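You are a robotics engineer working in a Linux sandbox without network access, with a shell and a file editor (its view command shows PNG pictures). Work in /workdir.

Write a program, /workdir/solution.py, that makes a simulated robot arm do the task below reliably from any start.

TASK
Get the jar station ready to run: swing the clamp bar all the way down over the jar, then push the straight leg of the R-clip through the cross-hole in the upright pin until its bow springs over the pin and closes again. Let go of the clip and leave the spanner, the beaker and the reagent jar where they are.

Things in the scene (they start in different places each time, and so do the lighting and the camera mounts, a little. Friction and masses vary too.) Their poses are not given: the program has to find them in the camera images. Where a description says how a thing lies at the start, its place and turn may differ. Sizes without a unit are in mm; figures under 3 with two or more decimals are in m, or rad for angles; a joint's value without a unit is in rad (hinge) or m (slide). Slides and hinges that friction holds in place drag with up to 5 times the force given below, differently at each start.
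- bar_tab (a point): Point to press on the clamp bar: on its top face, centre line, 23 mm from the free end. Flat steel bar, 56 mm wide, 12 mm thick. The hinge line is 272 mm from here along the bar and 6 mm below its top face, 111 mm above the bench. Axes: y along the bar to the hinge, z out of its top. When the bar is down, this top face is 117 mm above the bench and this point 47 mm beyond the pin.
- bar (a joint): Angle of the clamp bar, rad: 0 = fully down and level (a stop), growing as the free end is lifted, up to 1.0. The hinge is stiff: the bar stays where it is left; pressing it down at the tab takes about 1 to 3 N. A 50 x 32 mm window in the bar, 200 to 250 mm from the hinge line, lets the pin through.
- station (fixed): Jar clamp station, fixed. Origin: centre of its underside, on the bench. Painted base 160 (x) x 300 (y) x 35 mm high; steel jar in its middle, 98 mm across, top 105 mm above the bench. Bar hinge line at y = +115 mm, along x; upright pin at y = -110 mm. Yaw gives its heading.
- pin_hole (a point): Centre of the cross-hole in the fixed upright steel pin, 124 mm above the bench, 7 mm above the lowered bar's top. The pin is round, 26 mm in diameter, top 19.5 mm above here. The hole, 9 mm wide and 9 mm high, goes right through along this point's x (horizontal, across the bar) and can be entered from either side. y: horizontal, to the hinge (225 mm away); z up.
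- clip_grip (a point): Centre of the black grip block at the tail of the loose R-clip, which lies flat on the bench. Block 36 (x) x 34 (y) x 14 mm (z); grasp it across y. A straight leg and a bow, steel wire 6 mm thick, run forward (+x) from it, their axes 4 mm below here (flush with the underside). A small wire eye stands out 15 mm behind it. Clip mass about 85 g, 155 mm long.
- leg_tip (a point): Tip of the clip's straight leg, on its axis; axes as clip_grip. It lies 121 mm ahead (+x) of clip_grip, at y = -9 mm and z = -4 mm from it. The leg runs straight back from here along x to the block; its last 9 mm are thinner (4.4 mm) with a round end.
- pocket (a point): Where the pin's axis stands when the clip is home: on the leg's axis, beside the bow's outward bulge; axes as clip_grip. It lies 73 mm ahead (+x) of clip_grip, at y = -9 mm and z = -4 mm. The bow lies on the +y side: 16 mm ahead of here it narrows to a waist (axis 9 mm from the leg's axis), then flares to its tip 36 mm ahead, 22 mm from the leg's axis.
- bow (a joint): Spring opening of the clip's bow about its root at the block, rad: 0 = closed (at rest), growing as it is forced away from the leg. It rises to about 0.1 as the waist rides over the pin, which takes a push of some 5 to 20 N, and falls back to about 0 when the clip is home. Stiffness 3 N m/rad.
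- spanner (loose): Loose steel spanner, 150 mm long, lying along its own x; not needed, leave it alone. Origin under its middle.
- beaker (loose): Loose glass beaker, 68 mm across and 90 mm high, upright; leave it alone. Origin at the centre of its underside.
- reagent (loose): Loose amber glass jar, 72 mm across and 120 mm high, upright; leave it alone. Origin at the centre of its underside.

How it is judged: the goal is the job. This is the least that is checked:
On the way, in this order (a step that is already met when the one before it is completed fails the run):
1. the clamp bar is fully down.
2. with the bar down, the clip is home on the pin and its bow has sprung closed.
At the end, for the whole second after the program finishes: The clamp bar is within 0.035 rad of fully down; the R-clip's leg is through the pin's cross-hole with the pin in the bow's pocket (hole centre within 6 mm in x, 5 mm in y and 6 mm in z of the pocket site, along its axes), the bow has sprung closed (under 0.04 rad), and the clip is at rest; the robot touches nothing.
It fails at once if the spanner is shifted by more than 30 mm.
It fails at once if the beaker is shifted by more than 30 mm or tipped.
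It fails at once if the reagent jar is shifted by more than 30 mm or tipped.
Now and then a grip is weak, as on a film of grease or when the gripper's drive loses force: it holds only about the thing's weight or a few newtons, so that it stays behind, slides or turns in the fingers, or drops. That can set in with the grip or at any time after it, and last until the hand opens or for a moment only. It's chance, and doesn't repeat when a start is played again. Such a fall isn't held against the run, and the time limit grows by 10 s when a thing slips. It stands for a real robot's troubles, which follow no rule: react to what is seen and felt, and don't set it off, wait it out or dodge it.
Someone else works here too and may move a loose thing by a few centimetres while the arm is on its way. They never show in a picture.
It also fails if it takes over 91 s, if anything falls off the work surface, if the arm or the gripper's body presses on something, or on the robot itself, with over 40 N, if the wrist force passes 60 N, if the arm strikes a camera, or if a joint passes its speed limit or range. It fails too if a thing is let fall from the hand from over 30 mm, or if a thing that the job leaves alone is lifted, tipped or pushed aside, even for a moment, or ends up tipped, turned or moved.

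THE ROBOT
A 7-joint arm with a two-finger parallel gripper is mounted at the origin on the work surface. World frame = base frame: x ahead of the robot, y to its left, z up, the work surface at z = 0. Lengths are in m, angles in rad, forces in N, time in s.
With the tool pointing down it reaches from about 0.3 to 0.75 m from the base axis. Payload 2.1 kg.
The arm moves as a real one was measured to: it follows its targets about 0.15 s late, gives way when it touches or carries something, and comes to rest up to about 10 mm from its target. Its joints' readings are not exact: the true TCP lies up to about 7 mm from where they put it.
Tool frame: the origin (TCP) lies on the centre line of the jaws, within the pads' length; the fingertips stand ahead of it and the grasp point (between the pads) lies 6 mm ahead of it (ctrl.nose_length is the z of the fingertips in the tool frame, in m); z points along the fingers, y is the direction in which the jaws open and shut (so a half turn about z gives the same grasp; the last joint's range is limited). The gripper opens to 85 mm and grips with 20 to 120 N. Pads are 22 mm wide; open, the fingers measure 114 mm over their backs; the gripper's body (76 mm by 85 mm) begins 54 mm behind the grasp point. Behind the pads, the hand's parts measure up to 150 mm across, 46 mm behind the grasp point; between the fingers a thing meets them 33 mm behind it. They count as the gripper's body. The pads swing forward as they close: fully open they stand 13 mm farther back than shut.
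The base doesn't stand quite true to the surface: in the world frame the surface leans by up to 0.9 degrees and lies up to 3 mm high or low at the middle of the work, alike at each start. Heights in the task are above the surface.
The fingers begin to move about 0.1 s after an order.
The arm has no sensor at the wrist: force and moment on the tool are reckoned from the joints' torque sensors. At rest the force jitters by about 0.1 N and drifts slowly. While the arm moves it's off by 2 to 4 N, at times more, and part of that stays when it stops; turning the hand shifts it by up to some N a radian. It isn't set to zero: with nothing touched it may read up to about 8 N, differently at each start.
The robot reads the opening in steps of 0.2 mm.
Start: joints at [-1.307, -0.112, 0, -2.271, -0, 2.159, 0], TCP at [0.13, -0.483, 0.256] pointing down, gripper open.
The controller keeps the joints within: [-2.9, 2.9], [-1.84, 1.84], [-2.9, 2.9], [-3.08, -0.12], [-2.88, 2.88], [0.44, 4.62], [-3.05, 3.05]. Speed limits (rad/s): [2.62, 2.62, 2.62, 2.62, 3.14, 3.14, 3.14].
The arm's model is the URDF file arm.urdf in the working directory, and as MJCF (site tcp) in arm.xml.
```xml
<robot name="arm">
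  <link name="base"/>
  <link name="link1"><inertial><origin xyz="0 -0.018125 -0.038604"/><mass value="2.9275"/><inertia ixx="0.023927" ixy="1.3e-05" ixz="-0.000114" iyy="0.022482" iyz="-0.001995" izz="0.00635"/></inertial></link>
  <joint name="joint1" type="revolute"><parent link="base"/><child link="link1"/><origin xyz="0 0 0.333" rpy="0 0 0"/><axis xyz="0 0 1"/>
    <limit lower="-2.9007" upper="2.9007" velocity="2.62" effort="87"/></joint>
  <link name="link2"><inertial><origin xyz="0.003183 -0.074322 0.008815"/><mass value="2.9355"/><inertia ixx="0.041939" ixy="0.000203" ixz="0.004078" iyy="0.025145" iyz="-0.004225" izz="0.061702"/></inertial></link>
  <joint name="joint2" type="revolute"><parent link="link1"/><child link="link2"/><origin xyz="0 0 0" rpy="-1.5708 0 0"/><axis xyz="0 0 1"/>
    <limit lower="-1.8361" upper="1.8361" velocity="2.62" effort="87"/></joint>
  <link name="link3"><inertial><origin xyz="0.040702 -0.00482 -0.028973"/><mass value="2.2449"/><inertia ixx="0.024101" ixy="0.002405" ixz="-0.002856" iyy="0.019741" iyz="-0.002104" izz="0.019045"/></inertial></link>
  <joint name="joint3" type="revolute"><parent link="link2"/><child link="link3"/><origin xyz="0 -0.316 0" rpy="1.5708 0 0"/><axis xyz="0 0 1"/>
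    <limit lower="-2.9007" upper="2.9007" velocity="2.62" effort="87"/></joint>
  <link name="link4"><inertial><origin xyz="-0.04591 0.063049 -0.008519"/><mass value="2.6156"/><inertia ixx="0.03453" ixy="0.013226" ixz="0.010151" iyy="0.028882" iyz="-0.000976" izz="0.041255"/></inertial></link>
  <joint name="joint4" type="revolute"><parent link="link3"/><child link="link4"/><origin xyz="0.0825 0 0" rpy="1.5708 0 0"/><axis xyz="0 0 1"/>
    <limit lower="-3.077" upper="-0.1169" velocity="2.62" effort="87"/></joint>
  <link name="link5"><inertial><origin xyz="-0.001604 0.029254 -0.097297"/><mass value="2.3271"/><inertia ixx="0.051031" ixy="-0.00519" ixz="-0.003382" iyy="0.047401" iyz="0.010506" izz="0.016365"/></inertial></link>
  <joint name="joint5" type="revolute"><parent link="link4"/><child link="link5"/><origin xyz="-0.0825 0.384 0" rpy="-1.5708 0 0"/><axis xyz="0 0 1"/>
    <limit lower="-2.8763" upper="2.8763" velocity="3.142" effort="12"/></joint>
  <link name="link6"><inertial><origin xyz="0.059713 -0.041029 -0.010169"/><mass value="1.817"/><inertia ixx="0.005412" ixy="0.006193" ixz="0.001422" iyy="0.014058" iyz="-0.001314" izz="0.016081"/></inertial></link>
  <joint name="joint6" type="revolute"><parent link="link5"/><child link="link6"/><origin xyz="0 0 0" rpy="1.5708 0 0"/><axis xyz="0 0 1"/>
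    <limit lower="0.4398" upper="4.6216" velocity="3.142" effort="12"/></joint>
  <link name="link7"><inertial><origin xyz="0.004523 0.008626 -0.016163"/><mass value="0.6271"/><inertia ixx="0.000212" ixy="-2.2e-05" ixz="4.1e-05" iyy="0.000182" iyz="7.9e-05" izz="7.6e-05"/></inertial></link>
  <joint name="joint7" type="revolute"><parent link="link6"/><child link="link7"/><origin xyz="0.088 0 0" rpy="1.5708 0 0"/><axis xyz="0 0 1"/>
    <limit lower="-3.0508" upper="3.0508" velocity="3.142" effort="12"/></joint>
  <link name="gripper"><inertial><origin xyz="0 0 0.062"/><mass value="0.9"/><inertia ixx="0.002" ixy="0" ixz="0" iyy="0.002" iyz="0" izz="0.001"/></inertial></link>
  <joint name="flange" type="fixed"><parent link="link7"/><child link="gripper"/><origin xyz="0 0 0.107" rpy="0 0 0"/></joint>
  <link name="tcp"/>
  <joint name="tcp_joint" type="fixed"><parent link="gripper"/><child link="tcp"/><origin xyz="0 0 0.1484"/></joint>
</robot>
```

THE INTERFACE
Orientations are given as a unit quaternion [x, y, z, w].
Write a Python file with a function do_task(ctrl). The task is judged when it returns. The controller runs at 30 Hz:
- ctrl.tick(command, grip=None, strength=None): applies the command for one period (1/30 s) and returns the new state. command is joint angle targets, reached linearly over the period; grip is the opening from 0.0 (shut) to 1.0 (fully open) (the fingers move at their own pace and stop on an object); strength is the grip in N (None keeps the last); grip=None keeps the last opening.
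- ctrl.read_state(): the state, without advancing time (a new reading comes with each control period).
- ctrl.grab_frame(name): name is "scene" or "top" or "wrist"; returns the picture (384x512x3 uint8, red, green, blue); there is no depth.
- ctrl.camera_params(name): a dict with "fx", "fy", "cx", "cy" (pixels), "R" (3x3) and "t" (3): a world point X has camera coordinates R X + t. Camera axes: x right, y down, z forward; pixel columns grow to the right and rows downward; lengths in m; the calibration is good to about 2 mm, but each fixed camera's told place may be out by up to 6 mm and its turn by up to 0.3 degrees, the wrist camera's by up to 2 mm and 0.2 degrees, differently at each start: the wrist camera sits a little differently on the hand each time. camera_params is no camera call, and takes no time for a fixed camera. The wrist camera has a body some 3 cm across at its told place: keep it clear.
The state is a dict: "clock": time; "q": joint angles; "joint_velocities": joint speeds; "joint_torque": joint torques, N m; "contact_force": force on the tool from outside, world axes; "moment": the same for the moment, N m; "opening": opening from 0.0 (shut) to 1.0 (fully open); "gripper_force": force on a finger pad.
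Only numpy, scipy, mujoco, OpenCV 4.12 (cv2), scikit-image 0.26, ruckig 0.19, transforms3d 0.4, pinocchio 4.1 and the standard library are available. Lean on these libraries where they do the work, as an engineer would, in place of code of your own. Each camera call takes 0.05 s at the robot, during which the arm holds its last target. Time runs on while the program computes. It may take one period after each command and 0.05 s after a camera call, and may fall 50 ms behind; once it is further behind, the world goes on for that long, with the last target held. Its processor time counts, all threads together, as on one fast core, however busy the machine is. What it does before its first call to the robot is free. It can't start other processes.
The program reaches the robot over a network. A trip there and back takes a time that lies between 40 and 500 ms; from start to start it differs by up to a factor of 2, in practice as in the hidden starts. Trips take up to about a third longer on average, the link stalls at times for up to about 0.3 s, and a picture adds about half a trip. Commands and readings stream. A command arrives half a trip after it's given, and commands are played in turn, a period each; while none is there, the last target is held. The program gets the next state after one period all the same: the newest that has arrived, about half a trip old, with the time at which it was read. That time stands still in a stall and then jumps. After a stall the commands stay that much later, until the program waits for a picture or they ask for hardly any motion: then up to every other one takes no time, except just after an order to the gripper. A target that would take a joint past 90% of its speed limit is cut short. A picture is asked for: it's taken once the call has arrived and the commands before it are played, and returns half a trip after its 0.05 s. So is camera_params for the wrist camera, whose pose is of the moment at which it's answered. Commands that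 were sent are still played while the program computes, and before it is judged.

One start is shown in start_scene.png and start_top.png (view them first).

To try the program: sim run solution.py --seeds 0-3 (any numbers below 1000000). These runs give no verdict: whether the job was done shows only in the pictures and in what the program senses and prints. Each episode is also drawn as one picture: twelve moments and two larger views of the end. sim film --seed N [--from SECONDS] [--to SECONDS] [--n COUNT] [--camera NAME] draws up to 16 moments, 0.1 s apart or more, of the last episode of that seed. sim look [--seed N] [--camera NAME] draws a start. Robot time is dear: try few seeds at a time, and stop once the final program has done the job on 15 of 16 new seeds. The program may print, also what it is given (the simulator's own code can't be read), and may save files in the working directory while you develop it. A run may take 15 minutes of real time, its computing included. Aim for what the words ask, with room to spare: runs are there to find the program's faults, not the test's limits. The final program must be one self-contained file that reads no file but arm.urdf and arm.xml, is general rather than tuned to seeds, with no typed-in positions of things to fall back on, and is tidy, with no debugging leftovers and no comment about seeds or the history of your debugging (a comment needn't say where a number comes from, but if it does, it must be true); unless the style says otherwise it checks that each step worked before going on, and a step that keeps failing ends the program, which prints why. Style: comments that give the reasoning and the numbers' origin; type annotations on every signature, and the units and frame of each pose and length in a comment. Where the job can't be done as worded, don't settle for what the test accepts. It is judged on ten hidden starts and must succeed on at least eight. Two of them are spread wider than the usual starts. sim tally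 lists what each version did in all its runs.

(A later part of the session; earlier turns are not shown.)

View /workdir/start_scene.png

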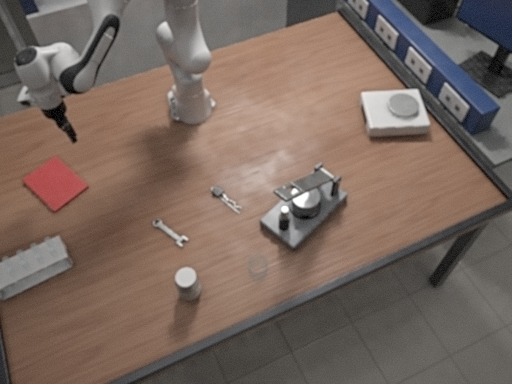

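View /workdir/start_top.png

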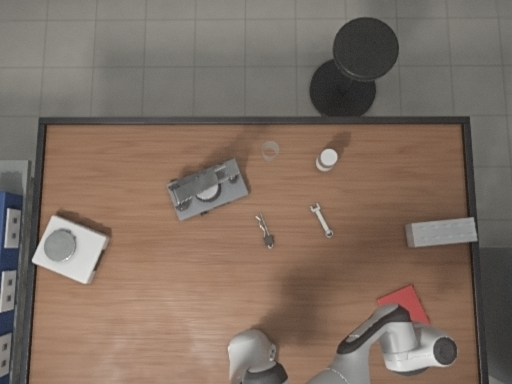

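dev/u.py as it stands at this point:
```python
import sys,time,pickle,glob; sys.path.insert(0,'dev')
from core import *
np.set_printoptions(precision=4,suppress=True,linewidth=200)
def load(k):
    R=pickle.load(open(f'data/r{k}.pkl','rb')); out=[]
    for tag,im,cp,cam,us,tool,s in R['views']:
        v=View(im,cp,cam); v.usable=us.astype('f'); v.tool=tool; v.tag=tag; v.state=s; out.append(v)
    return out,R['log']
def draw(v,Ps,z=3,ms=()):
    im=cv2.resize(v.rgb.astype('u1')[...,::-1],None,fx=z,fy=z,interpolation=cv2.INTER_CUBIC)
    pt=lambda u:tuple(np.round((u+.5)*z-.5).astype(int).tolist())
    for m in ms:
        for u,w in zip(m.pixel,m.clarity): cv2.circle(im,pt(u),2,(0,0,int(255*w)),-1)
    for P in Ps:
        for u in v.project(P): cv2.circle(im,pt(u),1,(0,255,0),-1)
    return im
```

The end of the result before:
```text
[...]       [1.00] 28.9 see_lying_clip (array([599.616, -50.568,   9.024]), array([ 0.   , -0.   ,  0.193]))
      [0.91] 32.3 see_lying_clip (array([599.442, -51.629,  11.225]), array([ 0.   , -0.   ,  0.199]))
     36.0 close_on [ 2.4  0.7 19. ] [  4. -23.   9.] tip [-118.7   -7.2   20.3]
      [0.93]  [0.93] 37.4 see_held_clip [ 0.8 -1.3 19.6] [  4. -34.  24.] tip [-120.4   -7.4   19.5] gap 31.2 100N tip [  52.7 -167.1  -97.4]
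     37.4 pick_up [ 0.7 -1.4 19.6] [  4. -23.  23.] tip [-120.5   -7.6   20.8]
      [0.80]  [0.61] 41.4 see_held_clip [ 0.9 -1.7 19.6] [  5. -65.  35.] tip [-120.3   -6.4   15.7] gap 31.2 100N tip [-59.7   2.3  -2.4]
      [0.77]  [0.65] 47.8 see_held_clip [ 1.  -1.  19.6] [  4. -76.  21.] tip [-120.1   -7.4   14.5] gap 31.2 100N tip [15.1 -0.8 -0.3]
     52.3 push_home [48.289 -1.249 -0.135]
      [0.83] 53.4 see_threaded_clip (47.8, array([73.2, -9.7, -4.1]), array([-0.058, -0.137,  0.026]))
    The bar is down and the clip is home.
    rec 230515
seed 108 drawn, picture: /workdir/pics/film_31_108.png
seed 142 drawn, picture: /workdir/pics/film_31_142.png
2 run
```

```bash
cd /workdir; python - <<'E'
import sys; sys.path.insert(0,'/workdir/dev')
from u import *
V,log=load(230515)
for c,_,s in [l for l in log if l[2]['clock']<26][::12]: print(round(s['clock'],1),c.round(2),(1e3*forward(c)[:3,3]).round(),(1e3*forward(s['q'])[:3,3]).round(1),s['contact_force'].round(1),np.abs(s['joint_velocities']).max().round(1))
E
cat > dev/t12.py <<'E'
from u import *
import core
def run(v,h,bt,gt,inset=None):
    me=core.match_edges
    def m2(*a):
        m=me(*a); m.trust=bt; return m
    core.match_edges=m2
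    c,sh=fit_clip(v,v.tool@h,(.003,.001,.0002,.002,.2,.02),grey_trust=gt); core.match_edges=me
    return round(1e3*turn_of(np.linalg.inv(v.tool@h)@c)[1])
for k in sys.argv[1:]:
    V,_=load(k); R=pickle.load(open(f'data/r{k}.pkl','rb'))
    for i,v in enumerate(V):
        if v.tag=='pick_up' and V[i+1].tag in('thread','carry_to_pin'):
            h=R['ctx'][i+1][2]; print(k,[[run(V[j],h,bt,gt) for j in (i,i+1,i+2)] for bt,gt in ((1,.1),(.01,.1),(.01,.01),(.01,1),(.2,.3))])
E
python dev/t12.py old0b 97635 67311 156055 39049 41078 230515
```

```text
0.6 [-1.31 -0.11  0.   -2.27 -0.    2.16  0.  ] [ 130. -482.  256.] [ 130.2 -482.1  255.9] [-0.9 -0.6 -1.1] 0.0
1.0 [-1.26 -0.13 -0.03 -2.29  0.    2.15  0.04] [ 136. -473.  258.] [ 130.1 -481.8  255.5] [-1.7 -0.9 -0.8] 0.0
1.4 [-1.12 -0.19 -0.13 -2.33 -0.    2.12  0.15] [ 153. -447.  263.] [ 143.2 -472.8  253.7] [-1.2 -1.3 -1.8] 0.3
1.8 [-0.97 -0.24 -0.22 -2.36 -0.02  2.08  0.29] [ 171. -419.  268.] [ 161.4 -445.7  260.8] [-0.8 -1.3 -0.8] 0.4
2.2 [-0.81 -0.3  -0.31 -2.39 -0.05  2.05  0.45] [ 190. -392.  274.] [ 182.4 -416.1  266.1] [-1.2 -1.7 -1.4] 0.4
2.6 [-0.66 -0.35 -0.4  -2.41 -0.09  2.01  0.62] [ 208. -364.  279.] [ 200.2 -388.7  271.6] [ 0.8  0.  -2. ] 0.4
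3.0 [-0.49 -0.41 -0.48 -2.43 -0.13  1.97  0.8 ] [ 226. -337.  285.] [ 218.2 -360.8  277.2] [ 0.  -1.8  0.9] 0.4
3.4 [-0.33 -0.47 -0.55 -2.44 -0.18  1.92  0.99] [ 244. -309.  290.] [ 236.6 -332.2  283. ] [-0.4 -2.  -0.5] 0.5
3.8 [-0.18 -0.52 -0.61 -2.44 -0.22  1.88  1.18] [ 262. -282.  296.] [ 254.6 -304.   288.6] [-0.2  0.2 -1.6] 0.5
4.2 [-0.02 -0.56 -0.66 -2.44 -0.26  1.84  1.37] [ 280. -254.  301.] [ 272.2 -276.4  294.1] [-1.7 -3.2 -0.2] 0.5
4.6 [ 0.13 -0.6  -0.71 -2.43 -0.3   1.81  1.57] [ 298. -227.  306.] [ 289.8 -247.7  299. ] [-0.1 -1.4 -0.9] 0.5
5.0 [ 0.28 -0.64 -0.76 -2.41 -0.33  1.77  1.76] [ 316. -199.  312.] [ 307.1 -218.2  303. ] [ 1.1 -1.   0. ] 0.5
5.4 [ 0.42 -0.66 -0.79 -2.39 -0.36  1.74  1.95] [ 334. -172.  317.] [ 325.1 -189.4  308.9] [ 0.7 -0.9 -0. ] 0.5
5.8 [ 0.54 -0.66 -0.8  -2.37 -0.37  1.73  2.11] [ 352. -144.  323.] [ 342.4 -161.7  314.3] [ 0.7 -2.2 -2.3] 0.4
6.2 [ 0.64 -0.64 -0.81 -2.34 -0.36  1.72  2.25] [ 370. -117.  328.] [ 359.5 -133.1  320.3] [ 0.6 -2.7 -1.9] 0.4
6.6 [ 0.74 -0.61 -0.83 -2.3  -0.36  1.72  2.4 ] [388. -89. 334.] [ 375.2 -104.5  326.8] [ 1.3 -1.6 -0.7] 0.4
7.0 [ 0.87 -0.6  -0.87 -2.26 -0.38  1.71  2.55] [406. -62. 339.] [393.1 -75.7 332.4] [ 1.6 -3.3 -1.6] 0.4
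7.4 [ 1.91  0.61 -2.21 -2.21  0.47  1.67  1.9 ] [424. -34. 344.] [394.9 -43.8 304. ] [ 2.3 -1.7  6.3] 1.6
7.8 [ 1.95  0.57 -2.17 -2.16  0.45  1.69  2.06] [442.  -7. 350.] [385.9 -36.6 209.2] [ 0.6 -5.9 -5.3] 2.0
8.2 [ 2.03  0.49 -2.17 -2.12  0.39  1.72  2.24] [460.  21. 355.] [451.5  16.5 362.3] [0.4 2.  0.4] 0.8
8.6 [ 2.04  0.44 -2.11 -2.06  0.37  1.74  2.39] [478.  48. 361.] [457.5  26.3 356.1] [-0.3 -3.  -1.8] 0.4
9.0 [ 2.03  0.4  -2.04 -2.01  0.35  1.77  2.52] [496.  76. 366.] [475.6  56.9 361.3] [-0.6 -4.8 -2. ] 0.3
9.4 [ 2.06  0.3  -1.99 -1.95  0.28  1.8   2.7 ] [514. 103. 372.] [492.2  82.5 366.2] [ 0.9 -3.3  0. ] 0.4
9.8 [ 2.08  0.26 -1.98 -1.93  0.24  1.82  2.77] [521. 113. 374.] [509.1 105.3 372. ] [-0.5 -3.6 -2. ] 0.3
10.2 [ 2.08  0.26 -1.98 -1.93  0.24  1.82  2.77] [521. 113. 374.] [513.8 110.  372.1] [ 0.2 -2.8 -1.4] 0.0
10.9 [ 2.1   0.26 -1.98 -1.96  0.28  1.92  2.77] [536. 124. 371.] [513.8 110.6 372.2] [ 0.2 -2.1 -0.9] 0.0
11.4 [ 2.11  0.24 -1.93 -2.05  0.37  2.25  2.77] [584. 159. 361.] [548.4 133.1 368.9] [ 1.4 -1.8 -1. ] 1.0
11.8 [ 2.1   0.23 -1.92 -2.05  0.35  2.27  2.78] [587. 157. 358.] [578.  153.6 359.5] [ 1.  -3.  -0.8] 0.1
12.2 [ 1.96  0.07 -1.78 -2.03  0.16  2.28  2.86] [598. 132. 335.] [580.3 147.1 352.9] [-0.1 -3.1 -1.2] 0.2
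12.6 [ 2.31 -0.11 -2.13 -2.   -0.07  2.28  2.97] [610. 106. 303.] [591.4 116.2 322.4] [-1.  -1.6 -0.2] 0.8
12.8 [ 2.56 -0.19 -2.4  -1.97 -0.12  2.27  2.97] [619.  86. 267.] [600.8 103.5 314.5] [ 1.6 -2.2  1.8] 1.2
13.4 [ 2.7  -0.28 -2.56 -1.94 -0.16  2.27  2.97] [627.  71. 228.] [609.2  88.3 278.4] [ 1.6 -0.9  2. ] 0.5
13.8 [ 2.79 -0.37 -2.67 -1.89 -0.2   2.27  2.97] [635.  56. 186.] [617.9  70.4 236.7] [ 3.1 -4.7  1.9] 0.4
14.2 [ 2.82 -0.44 -2.71 -1.85 -0.23  2.26  2.97] [639.  46. 155.] [624.4  59.5 195.7] [ 1.1 -1.5  2. ] 0.3
14.6 [ 2.82 -0.45 -2.71 -1.85 -0.23  2.26  2.97] [639.  45. 152.] [629.2  50.4 159.1] [ 1.1 -2.2 -0.5] 0.1
14.9 [ 2.82 -0.46 -2.71 -1.85 -0.24  2.27  2.97] [639.  44. 148.] [631.8  46.3 154.3] [-0.1 -2.8 -0.1] 0.0
15.3 [ 2.82 -0.46 -2.72 -1.85 -0.24  2.28  2.97] [640.  43. 143.] [631.8  46.2 151.7] [ 1.5 -2.7 -0.8] 0.0
15.8 [ 2.82 -0.47 -2.72 -1.85 -0.25  2.28  2.97] [640.  42. 138.] [632.1  46.1 149.1] [-0.5 -1.7  3.4] 0.0
16.2 [ 2.82 -0.48 -2.72 -1.85 -0.25  2.29  2.97] [640.  41. 134.] [632.1  46.  148.9] [-1.4 -1.1  7.5] 0.0
16.6 [ 2.82 -0.48 -2.72 -1.85 -0.25  2.29  2.97] [640.  41. 133.] [632.1  45.9 148.8] [-2.7 -0.  12.3] 0.0
16.9 [ 2.81 -0.4  -2.7  -1.85 -0.19  2.21  2.94] [634.  46. 180.] [632.3  46.3 149.2] [-2.3 -3.3  3.1] 0.0
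17.4 [ 2.81 -0.37 -2.7  -1.84 -0.17  2.18  2.92] [632.  46. 194.] [637.7  43.3 186.9] [ 1.7 -4.4 -0. ] 0.2
17.8 [ 2.75 -0.36 -2.65 -1.88 -0.15  2.22  2.91] [628.  47. 194.] [633.1  43.7 192.4] [ 1.5 -3.9 -0.7] 0.0
17.9 [ 2.65 -0.33 -2.56 -1.96 -0.12  2.3   2.89] [621.  49. 194.] [630.8  44.9 191. ] [ 3.1 -3.3 -1.1] 0.2
18.6 [ 2.55 -0.3  -2.47 -2.03 -0.1   2.36  2.87] [614.  51. 194.] [623.5  47.4 190.6] [ 1.2 -3.  -1.7] 0.2
18.9 [ 2.46 -0.28 -2.38 -2.09 -0.09  2.42  2.85] [607.  53. 194.] [617.6  48.4 190.5] [ 1.2 -4.5 -1.2] 0.2
19.4 [ 2.37 -0.26 -2.29 -2.14 -0.09  2.47  2.85] [600.  55. 195.] [609.3  51.5 190.6] [ 2.4 -5.1 -1.2] 0.2
19.8 [ 2.28 -0.25 -2.2  -2.18 -0.1   2.51  2.86] [593.  57. 195.] [602.1  54.1 190.8] [ 0.7 -4.  -2.4] 0.2
20.1 [ 2.18 -0.24 -2.1  -2.22 -0.15  2.53  2.89] [586.  59. 195.] [594.6  57.4 191.3] [ 0.8 -3.  -1.8] 0.2
20.6 [ 2.05 -0.27 -1.96 -2.24 -0.24  2.52  2.96] [579.  61. 195.] [586.4  61.5 192.3] [ 2.  -3.8 -1.2] 0.3
21.0 [ 2.06 -0.23 -1.97 -2.25 -0.22  2.52  2.95] [572.  63. 195.] [577.5  61.  193.7] [ 1.2 -3.4  0.1] 0.4
21.4 [ 1.36  0.29 -1.28 -2.24  0.52  2.42  2.45] [565.  65. 196.] [571.7  64.2 193.4] [ 1.5 -4.9  0.7] 0.0
21.7 [ 1.36  0.25 -1.27 -2.24  0.43  2.4   2.54] [558.  67. 196.] [583.8  71.1 232.6] [ 0.3 -3.4 -0.6] 1.9
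22.2 [ 1.42  0.32 -1.33 -2.22  0.46  2.33  2.53] [551.  69. 196.] [551.   68.4 188.9] [ 0.3 -5.3 -4. ] 0.5
22.6 [ 1.43  0.36 -1.35 -2.19  0.47  2.25  2.55] [544.  71. 196.] [552.   67.8 193.6] [ 2.2 -3.1 -0.1] 0.2
23.0 [ 1.42  0.38 -1.35 -2.17  0.47  2.21  2.56] [540.  72. 196.] [544.3  70.9 193.4] [ 2.1 -3.2 -0.3] 0.2
23.4 [ 1.42  0.38 -1.35 -2.17  0.47  2.21  2.56] [540.  72. 196.] [539.8  71.9 193.6] [ 1.6 -3.6 -0.3] 0.1
24.1 [ 1.42  0.38 -1.34 -2.17  0.47  2.21  2.56] [540.  72. 195.] [539.3  71.5 193.6] [ 2.4 -4.  -1. ] 0.0
24.5 [ 1.29  0.45 -1.2  -2.16  0.56  2.26  2.51] [548.  75. 160.] [539.1  73.5 190.8] [ 3.4 -4.8 -0.5] 0.2
24.9 [ 1.26  0.47 -1.17 -2.16  0.58  2.27  2.5 ] [550.  76. 151.] [538.2  76.  153.4] [ 2.3 -3.5 -2. ] 0.2
25.5 [ 1.26  0.47 -1.17 -2.16  0.58  2.27  2.5 ] [550.  76. 151.] [542.4  74.9 152. ] [ 2.5 -2.6 -0.3] 0.0
25.9 [ 1.33  0.43 -1.25 -2.15  0.52  2.22  2.54] [550.  76. 180.] [543.6  75.4 153. ] [ 1.5 -2.9 -1. ] 0.1
old0b [[-5, -19, -63], [-4, -14, -39], [-4, -13, -28], [-4, -28, -4], [-5, -19, -12]]
97635 [[4, -45, -16], [7, -106, -14], [7, -105, -13], [7, 54, -15], [5, -30, -15]]
97635 [[-3, -15, -39], [0, -17, -4], [0, -18, -15], [0, -18, -9], [-1, -15, -18]]
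67311 [[-7, -12, -88], [-3, -7, -27], [-3, -6, -7], [-3, -23, -30], [-4, -12, -13]]
156055 [[-9, -32, 29], [-11, -40, 5], [-11, -40, -3], [-11, -36, 35], [-11, -38, -11]]
39049 [[0, -21, 16], [5, -5, 28], [5, -8, 18], [5, 9, 74], [3, -1, 39]]
41078 [[-14, -45, -10], [-10, -37, -7], [-10, -37, -7], [-10, -37, -7], [-11, -39, -8]]
41078 [[-18, -47, -98], [-13, -36, 11], [-13, -36, -6], [-13, -35, 81], [-14, -38, 19]]
230515 [[-12, -27, -62], [-11, -22, -11], [-11, -18, -5], [-11, -42, -8], [-11, -29, -25]]
```

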